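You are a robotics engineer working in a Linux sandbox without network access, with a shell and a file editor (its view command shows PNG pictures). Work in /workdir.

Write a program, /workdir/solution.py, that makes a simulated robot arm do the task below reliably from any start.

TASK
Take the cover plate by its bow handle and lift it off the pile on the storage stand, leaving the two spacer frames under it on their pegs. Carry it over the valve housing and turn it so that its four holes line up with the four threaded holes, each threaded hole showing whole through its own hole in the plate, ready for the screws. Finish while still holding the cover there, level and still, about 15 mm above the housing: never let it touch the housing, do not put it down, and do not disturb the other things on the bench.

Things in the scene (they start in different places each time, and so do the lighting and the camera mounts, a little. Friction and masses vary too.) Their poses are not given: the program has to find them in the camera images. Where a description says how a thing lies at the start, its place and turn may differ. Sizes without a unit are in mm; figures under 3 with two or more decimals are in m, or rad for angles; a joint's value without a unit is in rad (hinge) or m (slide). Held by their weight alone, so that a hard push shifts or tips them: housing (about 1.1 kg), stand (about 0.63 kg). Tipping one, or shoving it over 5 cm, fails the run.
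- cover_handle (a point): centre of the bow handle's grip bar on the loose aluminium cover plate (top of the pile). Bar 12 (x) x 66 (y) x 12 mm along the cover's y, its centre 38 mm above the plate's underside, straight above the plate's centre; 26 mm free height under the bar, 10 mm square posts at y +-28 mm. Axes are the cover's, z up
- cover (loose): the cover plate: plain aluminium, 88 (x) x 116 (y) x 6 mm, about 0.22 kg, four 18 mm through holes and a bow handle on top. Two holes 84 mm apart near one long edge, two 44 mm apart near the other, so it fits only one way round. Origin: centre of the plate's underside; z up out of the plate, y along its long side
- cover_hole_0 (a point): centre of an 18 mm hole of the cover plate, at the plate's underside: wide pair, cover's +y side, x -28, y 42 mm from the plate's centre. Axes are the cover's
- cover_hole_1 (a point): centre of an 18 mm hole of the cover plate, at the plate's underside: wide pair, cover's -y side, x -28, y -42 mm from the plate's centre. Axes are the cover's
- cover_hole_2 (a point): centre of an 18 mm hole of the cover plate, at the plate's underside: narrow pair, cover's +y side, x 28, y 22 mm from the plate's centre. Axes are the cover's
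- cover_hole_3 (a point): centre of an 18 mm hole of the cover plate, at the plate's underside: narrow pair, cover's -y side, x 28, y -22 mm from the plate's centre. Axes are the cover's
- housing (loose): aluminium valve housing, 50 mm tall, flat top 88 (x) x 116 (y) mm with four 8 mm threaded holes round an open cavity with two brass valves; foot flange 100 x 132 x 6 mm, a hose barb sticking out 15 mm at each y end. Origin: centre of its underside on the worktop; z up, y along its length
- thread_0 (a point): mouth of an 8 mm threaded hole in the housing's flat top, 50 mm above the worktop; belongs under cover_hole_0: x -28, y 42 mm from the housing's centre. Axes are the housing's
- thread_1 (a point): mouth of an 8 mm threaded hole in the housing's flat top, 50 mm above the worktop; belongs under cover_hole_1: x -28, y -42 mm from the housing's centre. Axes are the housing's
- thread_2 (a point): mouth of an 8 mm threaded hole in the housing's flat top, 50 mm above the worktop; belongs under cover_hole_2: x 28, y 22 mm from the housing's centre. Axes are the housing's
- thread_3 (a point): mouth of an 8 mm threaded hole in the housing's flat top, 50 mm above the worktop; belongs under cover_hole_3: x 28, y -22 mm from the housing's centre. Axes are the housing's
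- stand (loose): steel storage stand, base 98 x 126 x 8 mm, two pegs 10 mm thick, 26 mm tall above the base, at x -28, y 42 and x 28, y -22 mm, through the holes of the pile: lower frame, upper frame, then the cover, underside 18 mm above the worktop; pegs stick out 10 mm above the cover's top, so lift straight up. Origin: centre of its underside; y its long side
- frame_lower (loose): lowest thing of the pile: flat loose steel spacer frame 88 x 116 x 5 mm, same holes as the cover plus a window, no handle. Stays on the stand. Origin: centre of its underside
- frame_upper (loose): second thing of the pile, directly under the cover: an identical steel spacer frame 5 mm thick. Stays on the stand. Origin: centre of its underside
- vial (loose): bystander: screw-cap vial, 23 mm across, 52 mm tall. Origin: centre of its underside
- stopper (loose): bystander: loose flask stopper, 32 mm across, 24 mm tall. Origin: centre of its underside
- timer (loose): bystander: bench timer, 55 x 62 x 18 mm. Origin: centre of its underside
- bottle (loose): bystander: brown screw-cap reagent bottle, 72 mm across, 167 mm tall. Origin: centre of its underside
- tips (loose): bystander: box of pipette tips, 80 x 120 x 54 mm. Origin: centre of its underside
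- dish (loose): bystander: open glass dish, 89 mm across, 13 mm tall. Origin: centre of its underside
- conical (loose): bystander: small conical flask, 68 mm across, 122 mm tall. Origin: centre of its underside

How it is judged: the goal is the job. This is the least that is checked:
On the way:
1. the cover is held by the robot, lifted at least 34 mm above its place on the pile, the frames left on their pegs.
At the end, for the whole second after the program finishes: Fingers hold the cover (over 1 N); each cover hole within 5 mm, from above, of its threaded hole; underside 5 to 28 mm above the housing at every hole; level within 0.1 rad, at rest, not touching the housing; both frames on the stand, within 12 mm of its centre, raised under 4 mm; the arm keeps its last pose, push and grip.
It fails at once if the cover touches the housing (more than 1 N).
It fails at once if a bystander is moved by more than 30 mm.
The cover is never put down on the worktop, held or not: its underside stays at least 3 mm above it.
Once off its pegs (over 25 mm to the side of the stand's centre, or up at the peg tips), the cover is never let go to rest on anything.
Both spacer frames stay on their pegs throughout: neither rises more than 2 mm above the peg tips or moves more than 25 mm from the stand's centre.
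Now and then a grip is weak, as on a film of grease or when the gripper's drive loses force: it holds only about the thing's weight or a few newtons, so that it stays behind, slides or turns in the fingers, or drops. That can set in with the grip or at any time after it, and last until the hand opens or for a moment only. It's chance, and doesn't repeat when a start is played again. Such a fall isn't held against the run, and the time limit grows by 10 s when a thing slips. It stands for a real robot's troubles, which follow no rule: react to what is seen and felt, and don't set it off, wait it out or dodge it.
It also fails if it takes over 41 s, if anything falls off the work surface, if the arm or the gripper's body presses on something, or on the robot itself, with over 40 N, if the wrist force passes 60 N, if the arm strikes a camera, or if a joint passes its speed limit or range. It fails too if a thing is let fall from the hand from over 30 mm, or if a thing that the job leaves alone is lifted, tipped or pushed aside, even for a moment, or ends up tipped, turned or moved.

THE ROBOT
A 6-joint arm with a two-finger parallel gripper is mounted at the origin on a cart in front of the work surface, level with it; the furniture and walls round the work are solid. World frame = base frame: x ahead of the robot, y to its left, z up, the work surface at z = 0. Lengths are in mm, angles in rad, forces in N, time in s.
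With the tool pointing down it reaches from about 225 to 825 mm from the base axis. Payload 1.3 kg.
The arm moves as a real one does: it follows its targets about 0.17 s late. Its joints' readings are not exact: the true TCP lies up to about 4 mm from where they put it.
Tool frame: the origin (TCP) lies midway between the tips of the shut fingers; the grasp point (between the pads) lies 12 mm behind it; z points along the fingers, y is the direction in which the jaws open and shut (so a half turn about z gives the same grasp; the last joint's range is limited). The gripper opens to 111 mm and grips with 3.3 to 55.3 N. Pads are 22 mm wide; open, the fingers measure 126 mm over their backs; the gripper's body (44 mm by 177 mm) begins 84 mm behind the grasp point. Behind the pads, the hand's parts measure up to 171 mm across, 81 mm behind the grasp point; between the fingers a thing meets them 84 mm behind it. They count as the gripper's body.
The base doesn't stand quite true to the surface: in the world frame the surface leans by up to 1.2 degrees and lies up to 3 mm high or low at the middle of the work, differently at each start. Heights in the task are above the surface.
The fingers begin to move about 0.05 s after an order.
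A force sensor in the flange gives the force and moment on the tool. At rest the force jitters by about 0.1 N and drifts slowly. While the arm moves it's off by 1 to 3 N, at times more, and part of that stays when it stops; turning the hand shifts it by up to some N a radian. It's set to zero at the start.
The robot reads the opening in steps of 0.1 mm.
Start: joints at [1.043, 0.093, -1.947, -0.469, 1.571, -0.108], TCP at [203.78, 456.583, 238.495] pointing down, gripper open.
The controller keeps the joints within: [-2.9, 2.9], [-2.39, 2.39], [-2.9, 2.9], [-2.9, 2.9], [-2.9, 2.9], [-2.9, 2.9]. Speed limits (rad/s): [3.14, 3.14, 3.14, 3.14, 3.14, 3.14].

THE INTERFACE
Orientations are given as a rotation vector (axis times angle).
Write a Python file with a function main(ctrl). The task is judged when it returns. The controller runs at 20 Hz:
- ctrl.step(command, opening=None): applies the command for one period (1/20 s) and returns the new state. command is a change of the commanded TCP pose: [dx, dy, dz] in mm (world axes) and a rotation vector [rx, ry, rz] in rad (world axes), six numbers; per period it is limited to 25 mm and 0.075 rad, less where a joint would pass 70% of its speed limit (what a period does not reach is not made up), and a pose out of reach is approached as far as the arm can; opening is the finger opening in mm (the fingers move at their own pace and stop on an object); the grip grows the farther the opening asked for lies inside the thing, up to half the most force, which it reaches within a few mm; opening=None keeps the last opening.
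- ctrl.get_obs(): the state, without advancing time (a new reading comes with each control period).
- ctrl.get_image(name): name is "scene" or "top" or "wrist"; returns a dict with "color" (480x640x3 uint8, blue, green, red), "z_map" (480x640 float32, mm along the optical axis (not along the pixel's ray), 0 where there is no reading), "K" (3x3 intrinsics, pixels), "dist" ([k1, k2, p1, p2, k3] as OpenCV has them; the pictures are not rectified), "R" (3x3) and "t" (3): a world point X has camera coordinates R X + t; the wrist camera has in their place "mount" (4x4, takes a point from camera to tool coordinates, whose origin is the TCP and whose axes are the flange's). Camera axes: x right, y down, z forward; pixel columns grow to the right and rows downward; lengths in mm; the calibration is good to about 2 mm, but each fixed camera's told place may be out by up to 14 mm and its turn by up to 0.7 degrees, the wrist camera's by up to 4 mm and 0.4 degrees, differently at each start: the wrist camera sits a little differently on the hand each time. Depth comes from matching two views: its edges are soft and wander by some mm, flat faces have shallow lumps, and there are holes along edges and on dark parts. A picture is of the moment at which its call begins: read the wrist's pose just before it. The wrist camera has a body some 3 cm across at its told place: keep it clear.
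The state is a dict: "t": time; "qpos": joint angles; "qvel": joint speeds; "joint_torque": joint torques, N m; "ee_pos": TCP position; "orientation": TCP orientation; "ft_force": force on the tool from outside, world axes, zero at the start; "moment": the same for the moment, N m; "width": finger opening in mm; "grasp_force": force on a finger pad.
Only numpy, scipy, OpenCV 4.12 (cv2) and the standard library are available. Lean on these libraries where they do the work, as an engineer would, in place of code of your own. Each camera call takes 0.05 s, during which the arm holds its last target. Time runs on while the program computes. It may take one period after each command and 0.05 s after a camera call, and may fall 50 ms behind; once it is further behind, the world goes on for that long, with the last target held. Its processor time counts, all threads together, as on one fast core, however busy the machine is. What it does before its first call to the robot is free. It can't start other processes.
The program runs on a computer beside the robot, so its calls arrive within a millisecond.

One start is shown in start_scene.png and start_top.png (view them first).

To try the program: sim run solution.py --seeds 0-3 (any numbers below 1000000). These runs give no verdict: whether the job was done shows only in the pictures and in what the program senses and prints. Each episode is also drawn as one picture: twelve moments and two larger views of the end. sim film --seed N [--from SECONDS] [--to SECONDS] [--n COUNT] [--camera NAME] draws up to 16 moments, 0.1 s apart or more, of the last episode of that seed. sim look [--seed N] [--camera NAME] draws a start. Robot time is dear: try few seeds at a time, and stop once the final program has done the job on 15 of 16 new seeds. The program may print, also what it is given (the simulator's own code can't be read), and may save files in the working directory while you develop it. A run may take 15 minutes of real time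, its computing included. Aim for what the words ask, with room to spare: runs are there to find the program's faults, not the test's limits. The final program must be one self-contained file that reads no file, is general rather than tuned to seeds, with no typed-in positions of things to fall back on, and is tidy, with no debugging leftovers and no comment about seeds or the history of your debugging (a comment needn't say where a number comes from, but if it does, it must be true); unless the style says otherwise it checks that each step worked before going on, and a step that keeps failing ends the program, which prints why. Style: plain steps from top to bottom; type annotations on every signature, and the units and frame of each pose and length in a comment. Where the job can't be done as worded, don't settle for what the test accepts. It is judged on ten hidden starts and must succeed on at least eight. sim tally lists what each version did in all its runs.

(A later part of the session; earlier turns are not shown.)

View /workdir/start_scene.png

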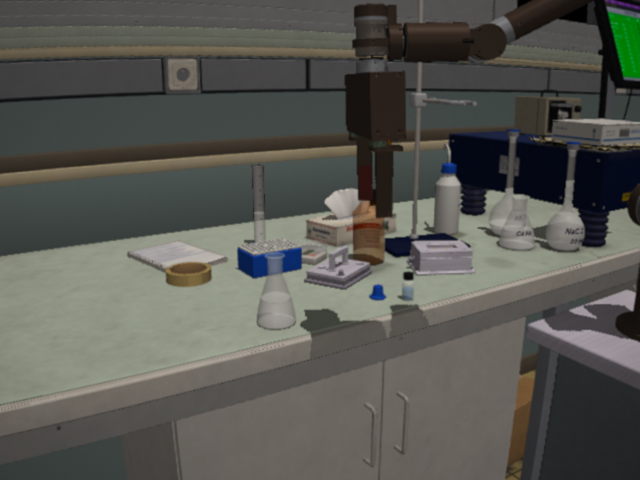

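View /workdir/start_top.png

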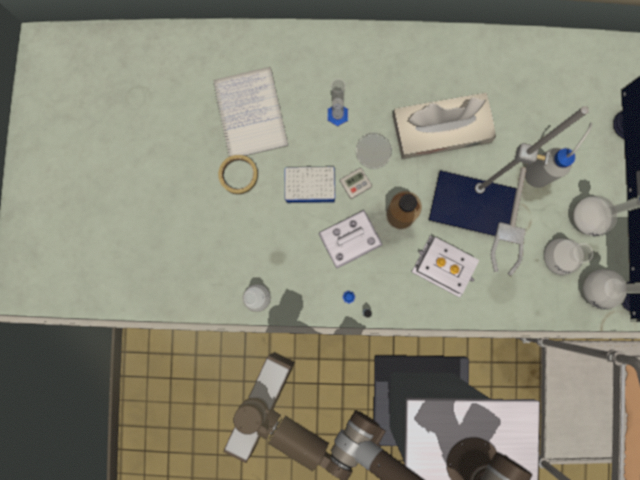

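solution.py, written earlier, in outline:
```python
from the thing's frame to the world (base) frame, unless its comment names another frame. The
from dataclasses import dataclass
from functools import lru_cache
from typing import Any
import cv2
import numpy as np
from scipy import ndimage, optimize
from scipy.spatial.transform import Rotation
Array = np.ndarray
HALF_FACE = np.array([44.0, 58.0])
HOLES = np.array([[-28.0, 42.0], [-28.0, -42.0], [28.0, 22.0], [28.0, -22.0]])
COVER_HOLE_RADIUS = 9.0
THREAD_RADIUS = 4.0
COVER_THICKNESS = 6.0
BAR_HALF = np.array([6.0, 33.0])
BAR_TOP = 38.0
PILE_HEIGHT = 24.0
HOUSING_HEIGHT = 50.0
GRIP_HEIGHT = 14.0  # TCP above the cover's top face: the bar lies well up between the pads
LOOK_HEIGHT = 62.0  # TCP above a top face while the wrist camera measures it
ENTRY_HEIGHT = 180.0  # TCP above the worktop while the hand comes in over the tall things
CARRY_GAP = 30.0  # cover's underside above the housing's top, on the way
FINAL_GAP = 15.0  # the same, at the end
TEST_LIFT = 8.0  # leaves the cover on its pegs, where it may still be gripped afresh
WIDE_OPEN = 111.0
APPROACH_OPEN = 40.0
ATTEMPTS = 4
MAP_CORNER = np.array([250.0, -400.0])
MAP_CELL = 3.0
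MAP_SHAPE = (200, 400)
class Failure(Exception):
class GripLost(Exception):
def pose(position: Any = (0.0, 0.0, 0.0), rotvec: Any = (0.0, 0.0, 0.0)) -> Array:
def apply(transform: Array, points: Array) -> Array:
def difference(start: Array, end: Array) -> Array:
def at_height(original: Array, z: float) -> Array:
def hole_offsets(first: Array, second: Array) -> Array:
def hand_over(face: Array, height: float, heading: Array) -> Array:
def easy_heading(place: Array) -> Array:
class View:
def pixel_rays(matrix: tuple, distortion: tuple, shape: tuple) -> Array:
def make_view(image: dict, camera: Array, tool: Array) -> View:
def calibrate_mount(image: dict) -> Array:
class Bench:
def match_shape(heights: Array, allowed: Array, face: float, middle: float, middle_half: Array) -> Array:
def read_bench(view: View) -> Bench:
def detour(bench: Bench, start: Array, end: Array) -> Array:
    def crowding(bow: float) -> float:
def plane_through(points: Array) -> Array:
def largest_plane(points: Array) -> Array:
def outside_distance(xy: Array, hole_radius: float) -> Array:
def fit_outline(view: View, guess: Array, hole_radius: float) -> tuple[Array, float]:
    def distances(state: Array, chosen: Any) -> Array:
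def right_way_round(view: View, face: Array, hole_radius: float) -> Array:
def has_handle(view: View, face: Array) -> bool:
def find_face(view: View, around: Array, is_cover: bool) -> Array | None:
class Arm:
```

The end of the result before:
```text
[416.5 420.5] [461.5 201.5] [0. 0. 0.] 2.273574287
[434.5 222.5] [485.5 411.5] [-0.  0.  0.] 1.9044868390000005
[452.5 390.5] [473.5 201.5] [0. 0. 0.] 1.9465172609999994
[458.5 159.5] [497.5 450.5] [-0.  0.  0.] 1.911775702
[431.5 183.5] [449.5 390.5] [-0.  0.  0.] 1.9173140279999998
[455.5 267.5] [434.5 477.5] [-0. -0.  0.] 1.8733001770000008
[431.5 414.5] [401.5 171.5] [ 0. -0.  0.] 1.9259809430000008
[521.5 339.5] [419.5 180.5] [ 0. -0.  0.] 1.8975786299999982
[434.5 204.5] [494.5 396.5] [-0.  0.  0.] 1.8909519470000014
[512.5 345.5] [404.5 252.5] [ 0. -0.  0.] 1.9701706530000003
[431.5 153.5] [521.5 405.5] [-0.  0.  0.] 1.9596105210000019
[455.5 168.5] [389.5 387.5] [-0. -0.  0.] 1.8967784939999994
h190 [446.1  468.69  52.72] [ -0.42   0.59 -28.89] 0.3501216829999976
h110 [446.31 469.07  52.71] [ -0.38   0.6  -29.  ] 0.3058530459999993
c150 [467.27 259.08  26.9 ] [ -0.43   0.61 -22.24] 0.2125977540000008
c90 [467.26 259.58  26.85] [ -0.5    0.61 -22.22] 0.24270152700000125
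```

```bash
cd /workdir; cat solution.py rec_tail.py > dev.py; sim run dev.py --seeds 0-1
```

```text
seed 0: ran (20.09 s, 2.19 s of it while the program computed)
  peaks (forces smoothed over 0.04 s; joint_speed as a share of its limit): {'wrist_N': 2.19, 'joint_speed': 0.47}
  printed:
       5.0 hou [487.8 444.5  56.7] yaw -33.5 n [ 0.003 -0.013] | hand [-9.7 -7.4 44.1] [-0.011  0.015] w 111.1 F 0.0 [ 0.5 -0.1  0. ]
       6.1 hou [487.7 444.5  56.6] yaw -33.6 n [ 0.003 -0.014] | hand [ 0.6 -1.9 49.7] [-0.003  0.005] w 111.1 F 0.0 [ 0.9  0.1 -0.4]
       9.2 cov [455.1 153.6  27. ] yaw 14.6 n [ 0.003 -0.006] | hand [-5.3 -6.1 73.7] [-0.006  0.008] w 111.1 F 0.0 [-4.  -0.9 -0.2]
       10.1 cov [455.2 153.5  26.9] yaw 14.6 n [ 0.003 -0.007] | hand [ 1.5 -1.  62.4] [-0.003  0.006] w 111.1 F 0.0 [-3.3 -0.5  0.5]
       12.4 cov [455.2 153.7  26.9] yaw 14.6 n [ 0.002 -0.007] | hand [ 2.1 -0.8 14.1] [-0.002  0.005] w 11.8 F 27.6 [-3.8 -0.1  0.5]
       13.5 cov [454.5 153.3  34.2] yaw 14.5 n [ 0.004 -0.004] | hand [ 2.  -0.7 14.1] [-0.     0.005] w 11.8 F 26.0 [-4.4 -0.2 -1.9]
       14.9 cov [455.1 153.6  92.2] yaw 14.6 n [ 0.004 -0.006] | hand [ 2.  -0.7 14.1] [-0.001  0.006] w 11.8 F 26.0 [-3.7 -0.5 -1.8]
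       17.6 cov [488.5 442.2  92.5] yaw -33.7 n [0.009 0.003] | hand [ 1.4 -0.7 14.6] [0.015 0.007] w 11.8 F 26.0 [ 0.9 -0.5 -1.9]
       18.5 cov [488.1 444.5  78. ] yaw -33.4 n [ 0.001 -0.012] | hand [ 1.5 -0.7 14.6] [0.015 0.006] w 11.8 F 26.0 [ 1.1 -0.3 -1. ]
    holding the cover: holes within 0.3 mm, gap within 0.1 mm of 15
       end t=18.8 r_2011410
seed 1: ran (22.34 s, 2.64 s of it while the program computed)
  peaks (forces smoothed over 0.04 s; joint_speed as a share of its limit): {'wrist_N': 3.06, 'joint_speed': 0.49}
  printed:
       6.6 hou [484.5 182.8  53.7] yaw 30.6 n [0.014 0.005] | hand [-21.4   0.5  45.9] [-0.001  0.013] w 111.1 F 0.0 [ 1.7  2.9 -1. ]
       7.8 hou [484.7 182.5  53.6] yaw 30.5 n [0.014 0.005] | hand [-1.5 -0.  50.1] [ 0.002 -0.   ] w 111.1 F 0.0 [ 1.3  3.4 -0.6]
       9.8 cov [463.5 371.5  28.1] yaw -6.2 n [0.015 0.002] | hand [-18.   10.6  72.3] [0.006 0.014] w 111.1 F 0.0 [ 0.3  0.6 -0.2]
       11.4 cov [463.7 371.4  28. ] yaw -6.2 n [0.015 0.003] | hand [-1.4  1.  62.3] [ 0.002 -0.001] w 111.1 F 0.0 [ 1.3  1.  -0.6]
       13.8 cov [463.5 371.5  27.9] yaw -6.3 n [0.014 0.003] | hand [ 0.2 -0.4 14.2] [ 0.    -0.001] w 11.8 F 27.7 [ 0.8  1.1 -0.3]
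       15.3 cov [462.6 371.4  35.1] yaw -6.2 n [0.017 0.004] | hand [ 0.  -0.3 14.3] [0.001 0.   ] w 11.8 F 27.7 [ 0.4  0.9 -3.2]
       16.7 cov [463.5 372.3  88.8] yaw -6.2 n [0.017 0.003] | hand [ 0.1 -0.3 14.3] [0.001 0.001] w 11.8 F 27.7 [ 0.7  1.  -3.1]
       18.9 cov [485.9 182.   90.5] yaw 30.5 n [0.015 0.002] | hand [ 0.2 -0.4 14.2] [0.    0.001] w 11.8 F 27.7 [ 1.5  2.8 -2.6]
       20.0 cov [484.7 183.6  74.5] yaw 30.5 n [0.015 0.003] | hand [ 0.1 -0.3 14.3] [-0.     0.001] w 11.8 F 27.7 [ 1.4  2.8 -2.3]
       20.8 cov [484.5 183.3  74.1] yaw 30.5 n [0.015 0.005] | hand [ 0.  -0.3 14.2] [0.001 0.001] w 11.8 F 27.7 [ 1.5  2.6 -2.4]
    holding the cover: holes within 0.7 mm, gap within 0.5 mm of 15
       end t=21.0 r_2005234
seed 0 drawn, picture: /workdir/pics/film_16_0.png
seed 1 drawn, picture: /workdir/pics/film_16_1.png
2 run
```

View /workdir/pics/film_16_0.png

```bash
cd /workdir; cat > last.py <<'E'
import pickle,sys,cv2,numpy as np
from solution import *
rows=[]
for r in sys.argv[1:]:
    D=pickle.load(open(f'd/r_{r}.pkl','rb'));im=D['ims'][-1];I=im['color'].copy()
    hou=[i['face'] for i in D['ims'] if i.get('is_cover')==False][-1]
    def circ(F,c,r,col,z=0):
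        a=np.linspace(0,6.3,16);P=apply(np.linalg.inv(im['camera'])@F,np.c_[c[0]+r*np.cos(a),c[1]+r*np.sin(a),z+0*a])
        for p in cv2.projectPoints(P,np.zeros(3),np.zeros(3),np.array(im['K']),np.array(im['dist']))[0][:,0]: cv2.circle(J,tuple(((p+.5-(220,120))*2.4).astype(int)),1,col,-1)
    J=cv2.resize(cv2.normalize(I[120:420,220:520],None,0,255,cv2.NORM_MINMAX),None,fx=2.4,fy=2.4,interpolation=cv2.INTER_CUBIC)
    for h in HOLES: circ(im['face'],h,9,(0,255,0));circ(hou,h,4,(0,0,255))
    rows.append(J)
cv2.imwrite('m.png',np.hstack(rows))
E
python3 last.py 2011410 2005234
```

View /workdir/m.png

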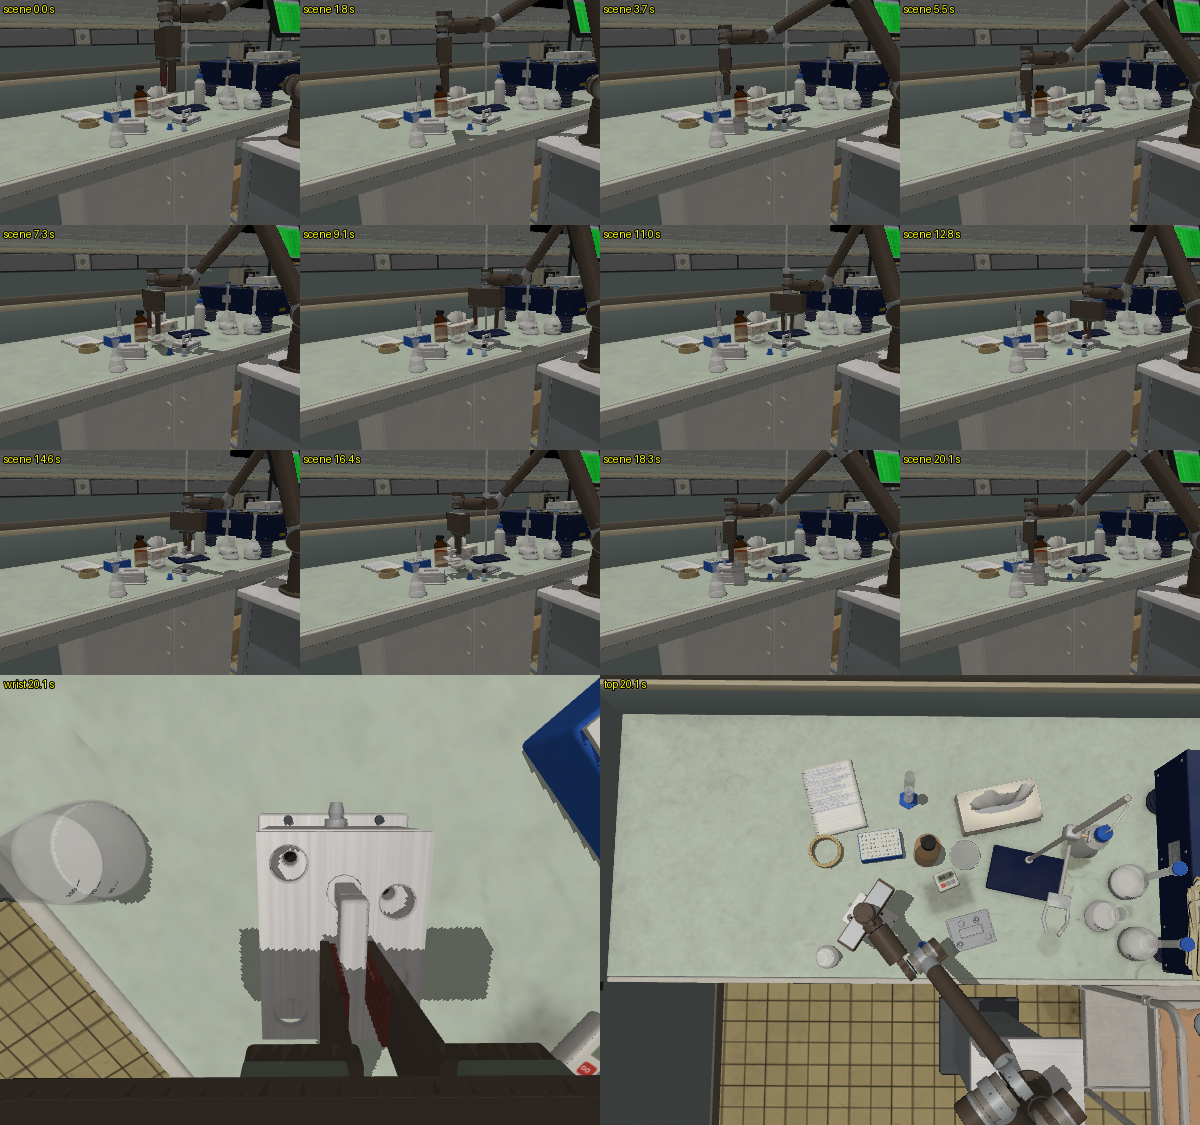

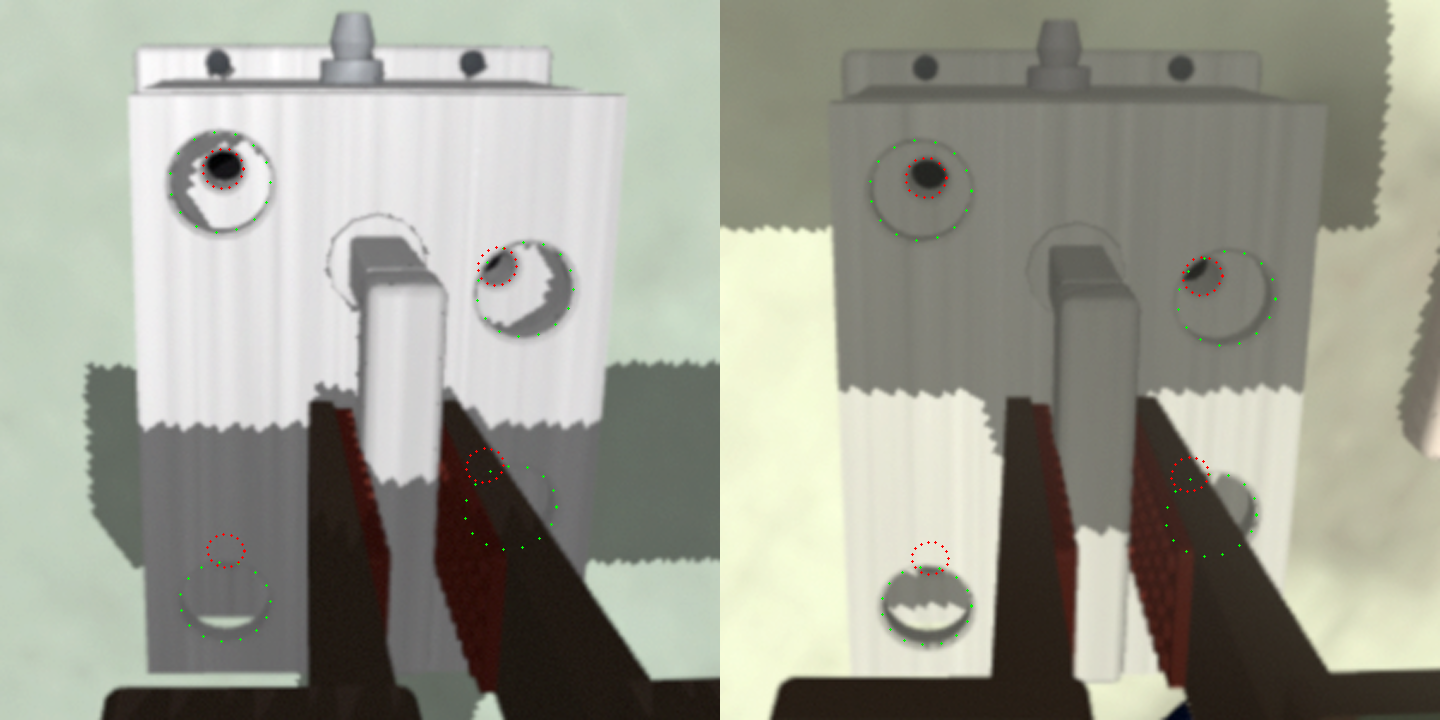

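```bash
cd /workdir; sim run dev.py --seeds 2-9
```

```text
seed 2: ran (18.61 s, 2.61 s of it while the program computed)
  peaks (forces smoothed over 0.04 s; joint_speed as a share of its limit): {'wrist_N': 2.79, 'joint_speed': 0.2}
  printed:
       5.0 hou [476.3 403.9  51.9] yaw -28.6 n [-0.012 -0.012] | hand [-11.8  -4.5  48.4] [-0.016 -0.004] w 111.1 F 0.0 [-0.2 -0.1  0.4]
       6.1 hou [476.3 403.6  51.8] yaw -28.8 n [-0.009 -0.013] | hand [-0.1  0.2 49.3] [-0.001  0.003] w 111.1 F 0.0 [-0.1 -0.3 -0.5]
       7.8 cov [423.7 217.3  22.7] yaw -31.5 n [-0.008 -0.012] | hand [-12.7  -5.4  77. ] [-0.015  0.   ] w 111.1 F 0.0 [-0.2 -0.3 -0.1]
       8.9 cov [423.6 217.3  22.6] yaw -31.3 n [-0.009 -0.011] | hand [-0.  -0.6 62. ] [-0.001  0.001] w 111.1 F 0.0 [ 0.1 -0.4  0.3]
       11.3 cov [423.3 217.3  22.6] yaw -31.4 n [-0.009 -0.012] | hand [-0.2 -0.3 13.7] [-0.002  0.001] w 11.8 F 27.6 [ 0.2 -0.9  0.4]
       12.5 cov [422.7 217.   30. ] yaw -31.4 n [-0.009 -0.01 ] | hand [-0.1 -0.3 13.7] [-0.001 -0.   ] w 11.8 F 27.7 [-0.2 -0.4 -2.5]
       13.9 cov [422.3 216.9  87.1] yaw -31.4 n [-0.009 -0.011] | hand [-0.1 -0.3 13.7] [-0.002  0.001] w 11.8 F 27.7 [ 0.5 -0.2 -3. ]
       16.0 cov [475.8 403.1  87.3] yaw -28.8 n [-0.009 -0.009] | hand [-0.2 -0.3 13.8] [ 0.    -0.001] w 11.8 F 27.7 [-0.6 -0.1 -2.3]
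       17.1 cov [476.2 404.1  73.3] yaw -28.6 n [-0.009 -0.014] | hand [-0.2 -0.2 13.9] [-0.  0.] w 11.8 F 27.7 [ 0.  -0.3 -2.2]
    holding the cover: holes within 0.6 mm, gap within 0.3 mm of 15
       end t=17.3 r_2019542
seed 3: ran (20.15 s, 2.75 s of it while the program computed)
  peaks (forces smoothed over 0.04 s; joint_speed as a share of its limit): {'wrist_N': 4.21, 'joint_speed': 0.4}
  printed:
       5.9 hou [462.9 210.5  49. ] yaw 5.0 n [-0.02  -0.002] | hand [ 8.4  2.1 50.7] [ 0.002 -0.021] w 111.1 F 0.0 [-0.8  0.6 -1.3]
       7.0 hou [462.8 210.8  49. ] yaw 5.2 n [-0.02  -0.002] | hand [-0.3 -0.7 50.6] [ 0.003 -0.   ] w 111.1 F 0.0 [-0.9  0.3 -0.6]
       9.4 cov [417.5 430.   23.6] yaw -24.6 n [-0.019 -0.005] | hand [ 9.7 -5.3 76.4] [-0.013 -0.013] w 111.1 F 0.0 [-0.5 -0.  -1.1]
       10.4 cov [417.5 430.2  23.6] yaw -24.8 n [-0.019 -0.006] | hand [-1.2 -0.6 62.7] [ 0.002 -0.   ] w 111.1 F 0.0 [-0.5  0.  -0.8]
       12.8 cov [417.5 430.2  23.6] yaw -24.8 n [-0.02  -0.005] | hand [-0.5 -0.5 14.3] [0.001 0.001] w 11.8 F 27.6 [-0.4 -0.6 -0.6]
       13.9 cov [415.5 429.   29.6] yaw -25.0 n [-0.014 -0.003] | hand [-0.4 -0.5 14.3] [0.001 0.002] w 11.8 F 27.6 [-0.3  0.1 -4.2]
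       15.3 cov [416.6 429.2  84.3] yaw -25.1 n [-0.016 -0.006] | hand [-0.4 -0.5 14.3] [0.001 0.002] w 11.8 F 27.6 [-0.3 -0.3 -4.1]
       17.5 cov [462.8 211.4  85.8] yaw 5.2 n [-0.02  -0.003] | hand [-0.4 -0.4 14.2] [0.001 0.002] w 11.8 F 27.6 [-0.7  0.8 -4. ]
       18.7 cov [462.3 210.7  69.9] yaw 5.1 n [-0.02  -0.003] | hand [-0.4 -0.5 14.2] [0.001 0.002] w 11.8 F 27.7 [-0.6  0.3 -3.8]
    holding the cover: holes within 0.2 mm, gap within 0.4 mm of 15
       end t=18.9 r_2047630
seed 4: ran (19.91 s, 2.61 s of it while the program computed)
  peaks (forces smoothed over 0.04 s; joint_speed as a share of its limit): {'wrist_N': 3.44, 'joint_speed': 0.19}
  printed:
       5.2 hou [445.9 469.2  52.7] yaw -29.1 n [0.011 0.003] | hand [ 1.2 10.2 48.2] [0.008 0.014] w 111.1 F 0.0 [ 0.3  0.6 -0.1]
       6.9 hou [445.7 469.3  52.7] yaw -29.1 n [0.011 0.004] | hand [-0.   0.5 50. ] [-0.001  0.004] w 111.1 F 0.0 [ 0.6  0.1 -0.2]
       8.8 cov [466.8 259.6  26.9] yaw -22.4 n [0.012 0.006] | hand [-1.9 10.9 73.2] [0.008 0.015] w 111.1 F 0.0 [ 0.4 -0.2 -0.2]
       10.2 cov [467.  259.7  26.8] yaw -22.3 n [0.012 0.006] | hand [ 0.6 -1.6 62. ] [-0.002  0.007] w 111.1 F 0.0 [ 0.1 -0.1  0.3]
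       12.6 cov [467.8 259.6  26.8] yaw -22.2 n [0.012 0.006] | hand [ 0.6 -0.7 14. ] [0.    0.004] w 11.7 F 27.6 [0.9 0.4 0.1]
       13.8 cov [467.6 258.4  34.1] yaw -22.4 n [0.011 0.012] | hand [ 0.6 -0.5 14. ] [0.001 0.002] w 11.7 F 27.6 [ 0.1 -0.2 -3.5]
       15.2 cov [468.7 259.   88.2] yaw -22.4 n [0.01 0.01] | hand [ 0.6 -0.6 14. ] [0.    0.003] w 11.7 F 27.6 [-0.  -0.6 -3.3]
       17.3 cov [447.3 467.9  88.7] yaw -29.0 n [0.007 0.009] | hand [ 0.6 -0.6 14.1] [0.    0.003] w 11.7 F 27.6 [-0.5  0.1 -2.5]
       18.4 cov [446.3 469.7  74. ] yaw -29.0 n [0.01  0.003] | hand [ 0.7 -0.5 14.1] [-0.     0.004] w 11.7 F 27.6 [ 0.4 -0.2 -2.6]
    holding the cover: holes within 0.3 mm, gap within 0.2 mm of 15
       end t=18.6 r_1995967
seed 5: ran (22.89 s, 2.74 s of it while the program computed)
  peaks (forces smoothed over 0.04 s; joint_speed as a share of its limit): {'wrist_N': 3.04, 'joint_speed': 0.26}
  printed:
       7.5 hou [405.4 170.7  46.5] yaw -15.5 n [-0.003 -0.016] | hand [-1.1  5.  53.4] [-0.011 -0.003] w 111.1 F 0.0 [-0.3 -0.6 -0.7]
       8.5 hou [405.3 170.7  46.5] yaw -15.4 n [-0.003 -0.016] | hand [-0.2  0.  50.4] [ 0.001 -0.001] w 111.1 F 0.0 [-0.3 -0.2 -0.4]
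       10.5 cov [436.1 414.8  25.2] yaw -31.9 n [-0.004 -0.017] | hand [-1.3  3.2 74.6] [-0.016  0.002] w 111.1 F 0.0 [ 0.1 -0.1 -0.6]
       11.5 cov [436.3 414.8  25.1] yaw -31.9 n [-0.003 -0.017] | hand [-0.5  0.6 62.4] [ 0.001 -0.   ] w 111.1 F 0.0 [ 0.3  0.3 -0.2]
       13.9 cov [436.  414.7  25.1] yaw -31.9 n [-0.003 -0.017] | hand [-0.3 -0.4 14.2] [ 0.001 -0.001] w 11.8 F 27.6 [ 0.3 -0.7 -0.5]
       15.6 cov [437.3 415.6  34.6] yaw -32.1 n [-0.006 -0.019] | hand [-0.2 -0.4 14.2] [ 0.001 -0.001] w 11.8 F 27.6 [-0.1 -0.5 -2.7]
       16.9 cov [436.5 415.5  83.7] yaw -32.0 n [-0.006 -0.018] | hand [-0.2 -0.3 14.2] [ 0.001 -0.001] w 11.8 F 27.6 [ 0.  -0.1 -2.7]
       20.2 cov [405.3 170.7  83.6] yaw -15.4 n [-0.005 -0.019] | hand [-0.2 -0.3 14.1] [ 0.002 -0.001] w 11.8 F 27.6 [-0.6 -0.3 -2.7]
       21.4 cov [404.9 170.2  66.4] yaw -15.4 n [-0.    -0.017] | hand [-0.3 -0.4 14.1] [ 0.001 -0.001] w 11.8 F 27.6 [ 0.  -0.5 -2. ]
    holding the cover: holes within 0.4 mm, gap within 1.3 mm of 15
       end t=21.6 r_1990876
seed 6: ran (18.99 s, 2.59 s of it while the program computed)
  peaks (forces smoothed over 0.04 s; joint_speed as a share of its limit): {'wrist_N': 2.79, 'joint_speed': 0.33}
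  printed:
       5.5 hou [450.4 393.   58.9] yaw -9.1 n [ 0.014 -0.002] | hand [ 2.6  0.3 41.5] [-0.     0.014] w 111.1 F 0.0 [-1.4  0.1 -0.1]
       6.6 hou [450.4 392.9  58.9] yaw -9.1 n [ 0.013 -0.002] | hand [-0.3  0.9 49.1] [-0.001 -0.001] w 111.1 F 0.0 [-1.2  0.1 -1. ]
       8.4 cov [431.4 188.   32.2] yaw -11.9 n [ 0.014 -0.002] | hand [ 1.2 -0.9 68.1] [0.001 0.016] w 111.1 F 0.0 [-0.6  0.2 -0.4]
       9.4 cov [431.4 187.9  32.2] yaw -11.9 n [ 0.014 -0.   ] | hand [ 0.2  0.  62.1] [0.002 0.   ] w 111.1 F 0.0 [-0.6 -0.2 -0.3]
       11.8 cov [431.5 188.2  32. ] yaw -12.0 n [ 0.014 -0.001] | hand [ 0.5 -0.3 14.2] [-0.001  0.001] w 11.8 F 27.6 [-0.5  0.2  0.1]
       12.9 cov [430.8 188.2  39.2] yaw -11.9 n [ 0.014 -0.003] | hand [ 0.8 -0.2 14.2] [-0.005 -0.001] w 11.8 F 27.6 [-1.1  0.3 -2.5]
       14.3 cov [432.  188.7  94.4] yaw -11.9 n [ 0.013 -0.004] | hand [ 0.8 -0.2 14.2] [-0.005 -0.001] w 11.8 F 27.7 [-0.7  0.4 -2.3]
       16.4 cov [450.4 393.   94.9] yaw -9.1 n [ 0.017 -0.003] | hand [ 0.8 -0.4 14.3] [-0.005  0.002] w 11.8 F 27.6 [-1.3 -0.2 -1.9]
       17.5 cov [451.4 392.6  80.4] yaw -9.0 n [ 0.012 -0.002] | hand [ 0.7 -0.3 14.3] [-0.006  0.002] w 11.8 F 27.7 [-0.8  0.7 -2.1]
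    holding the cover: holes within 0.7 mm, gap within 0.2 mm of 15
       end t=17.7 r_2005033
seed 7: ran (21.32 s, 2.83 s of it while the program computed)
  peaks (forces smoothed over 0.04 s; joint_speed as a share of its limit): {'wrist_N': 2.15, 'joint_speed': 0.51}
  printed:
       6.8 hou [417.4 180.2  50.6] yaw -19.2 n [-0.011 -0.011] | hand [-1.5 -1.6 48.7] [-0.011 -0.01 ] w 111.1 F 0.0 [0.2 0.3 0.1]
       7.8 hou [417.3 180.2  50.6] yaw -19.3 n [-0.012 -0.011] | hand [-0.1 -0.1 49.3] [ 0.001 -0.001] w 111.1 F 0.0 [0.  0.1 0.3]
       9.7 cov [519.6 338.2  28.6] yaw 21.6 n [-0.015 -0.011] | hand [-0.6 -2.  70.8] [-0.002 -0.019] w 111.1 F 0.0 [-1.6  0.7  0.4]
       10.6 cov [519.5 338.2  28.5] yaw 21.4 n [-0.015 -0.011] | hand [-0.9 -0.3 61.7] [-0.    -0.001] w 111.1 F 0.0 [-1.1  0.8  0.5]
       12.9 cov [519.3 338.3  28.4] yaw 21.6 n [-0.014 -0.012] | hand [ 0.4 -0.4 13.5] [ 0.    -0.001] w 11.8 F 27.6 [-1.2  0.9  0.3]
       14.6 cov [520.4 339.1  38.8] yaw 21.6 n [-0.018 -0.014] | hand [ 0.6 -0.4 13.5] [ 0. -0.] w 11.8 F 27.6 [-1.4  0.7 -1.9]
       15.9 cov [519.5 338.9  88.5] yaw 21.6 n [-0.019 -0.013] | hand [ 0.5 -0.3 13.5] [ 0.001 -0.001] w 11.8 F 27.6 [-1.4  1.  -2.2]
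       18.6 cov [416.6 180.7  87.3] yaw -19.3 n [-0.012 -0.014] | hand [ 0.5 -0.4 13.4] [ 0.001 -0.001] w 11.8 F 27.6 [ 0.2  0.  -1.8]
       19.8 cov [417.1 179.7  70.9] yaw -19.3 n [-0.01  -0.011] | hand [ 0.5 -0.3 13.4] [ 0.    -0.001] w 11.8 F 27.6 [-0.4  0.5 -1.4]
    holding the cover: holes within 0.3 mm, gap within 0.8 mm of 15
       end t=20.0 r_2039461
seed 8: ran (20.27 s, 2.83 s of it while the program computed)
  peaks (forces smoothed over 0.04 s; joint_speed as a share of its limit): {'wrist_N': 2.29, 'joint_speed': 0.51}
  printed:
       5.4 hou [493.6 403.2  53.1] yaw 19.0 n [0.    0.002] | hand [ 0.7  3.1 47.7] [0.003 0.003] w 111.1 F 0.0 [ 3.2 -0.9  0.1]
       6.4 hou [493.5 403.3  53.1] yaw 19.1 n [0.    0.002] | hand [-0.9  0.2 49.6] [ 0.001 -0.   ] w 111.1 F 0.0 [ 3.1 -0.5 -0. ]
       8.3 cov [435.8 207.2  27.4] yaw -8.9 n [0.001 0.005] | hand [ 1.4  1.5 72.5] [0.005 0.001] w 111.1 F 0.0 [ 1.3 -0.2 -0.4]
       9.2 cov [435.8 207.2  27.4] yaw -9.0 n [0.002 0.004] | hand [-1.5  0.8 62.4] [0.002 0.001] w 111.1 F 0.0 [ 1.1 -0.5  0.2]
       11.6 cov [434.4 207.6  27.4] yaw -9.0 n [0.001 0.004] | hand [-1.7 -0.3 14.3] [0.001 0.   ] w 11.8 F 27.6 [ 1.1 -0.9  0.9]
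       13.3 cov [436.1 206.2  36. ] yaw -9.1 n [-0.001  0.003] | hand [-1.8 -0.3 14.3] [ 0. -0.] w 11.8 F 27.6 [ 1.  0. -2.]
       14.7 cov [436.2 205.9  89.3] yaw -9.1 n [-0.     0.005] | hand [-1.7 -0.3 14.3] [0.001 0.   ] w 11.8 F 27.6 [ 1.2 -0.3 -2.3]
       16.8 cov [493.6 404.7  89.9] yaw 19.5 n [-0.002  0.   ] | hand [-1.7 -0.3 14.4] [0. 0.] w 11.8 F 27.6 [ 2.8 -0.5 -1.8]
       17.9 cov [494.9 402.3  74.7] yaw 18.9 n [-0.002  0.002] | hand [-1.8 -0.3 14.3] [ 0.001 -0.001] w 11.8 F 27.6 [ 3.3 -0.9 -1.9]
       18.6 cov [494.5 402.1  74. ] yaw 19.0 n [-0.001  0.002] | hand [-1.8 -0.3 14.3] [ 0.001 -0.   ] w 11.8 F 27.6 [ 3.6 -0.6 -1.7]
    holding the cover: holes within 0.9 mm, gap within 0.1 mm of 15
       end t=19.0 r_1990238
seed 9: ran (18.47 s, 2.52 s of it while the program computed)
  peaks (forces smoothed over 0.04 s; joint_speed as a share of its limit): {'wrist_N': 3.13, 'joint_speed': 0.6}
  printed:
       5.0 hou [390.5 244.8  54.8] yaw 18.5 n [0.011 0.004] | hand [ -4.1 -12.9  45.3] [0.    0.012] w 111.1 F 0.0 [-0.3  1.3  0.3]
       6.0 hou [390.6 244.7  54.8] yaw 18.7 n [0.011 0.004] | hand [-1.3  0.4 49.5] [ 0.001 -0.001] w 111.1 F 0.0 [-0.1  2.  -0.3]
       7.7 cov [496.2 340.4  27. ] yaw 27.9 n [0.012 0.005] | hand [ -1.3 -14.9  72.8] [-0.     0.012] w 111.1 F 0.0 [-0.6  1.2 -0.1]
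       8.9 cov [496.2 340.2  27. ] yaw 27.8 n [0.011 0.004] | hand [-2.3  0.3 61.4] [-0.    -0.002] w 111.1 F 0.0 [-0.   1.8 -0.2]
       11.3 cov [495.9 339.8  27. ] yaw 27.9 n [0.012 0.004] | hand [-1.1 -0.4 14. ] [0.001 0.001] w 11.8 F 27.6 [-0.3  1.6  0.3]
       12.7 cov [495.2 339.3  34.2] yaw 27.8 n [0.014 0.006] | hand [-1.2 -0.5 14. ] [0.001 0.001] w 11.8 F 27.7 [-0.5  1.5 -3. ]
       14.2 cov [496.2 339.9  90. ] yaw 27.8 n [0.013 0.005] | hand [-1.2 -0.4 14. ] [0.001 0.001] w 11.8 F 27.7 [-0.6  1.5 -3.6]
       15.9 cov [390.6 246.   90.9] yaw 18.7 n [0.011 0.004] | hand [-1.2 -0.4 13.9] [0.001 0.001] w 11.8 F 27.7 [-0.3  1.7 -2.3]
       17.0 cov [390.6 245.   75.9] yaw 18.6 n [0.011 0.004] | hand [-1.1 -0.4 14. ] [0.001 0.002] w 11.8 F 27.7 [-0.4  1.1 -2.6]
    holding the cover: holes within 0.2 mm, gap within 0.1 mm of 15
       end t=17.2 r_2018756
seed 2 drawn, picture: /workdir/pics/film_24_2.png
seed 3 drawn, picture: /workdir/pics/film_24_3.png
seed 4 drawn, picture: /workdir/pics/film_24_4.png
seed 5 drawn, picture: /workdir/pics/film_24_5.png
seed 6 drawn, picture: /workdir/pics/film_24_6.png
seed 7 drawn, picture: /workdir/pics/film_24_7.png
seed 8 drawn, picture: /workdir/pics/film_24_8.png
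seed 9 drawn, picture: /workdir/pics/film_24_9.png
8 run
```

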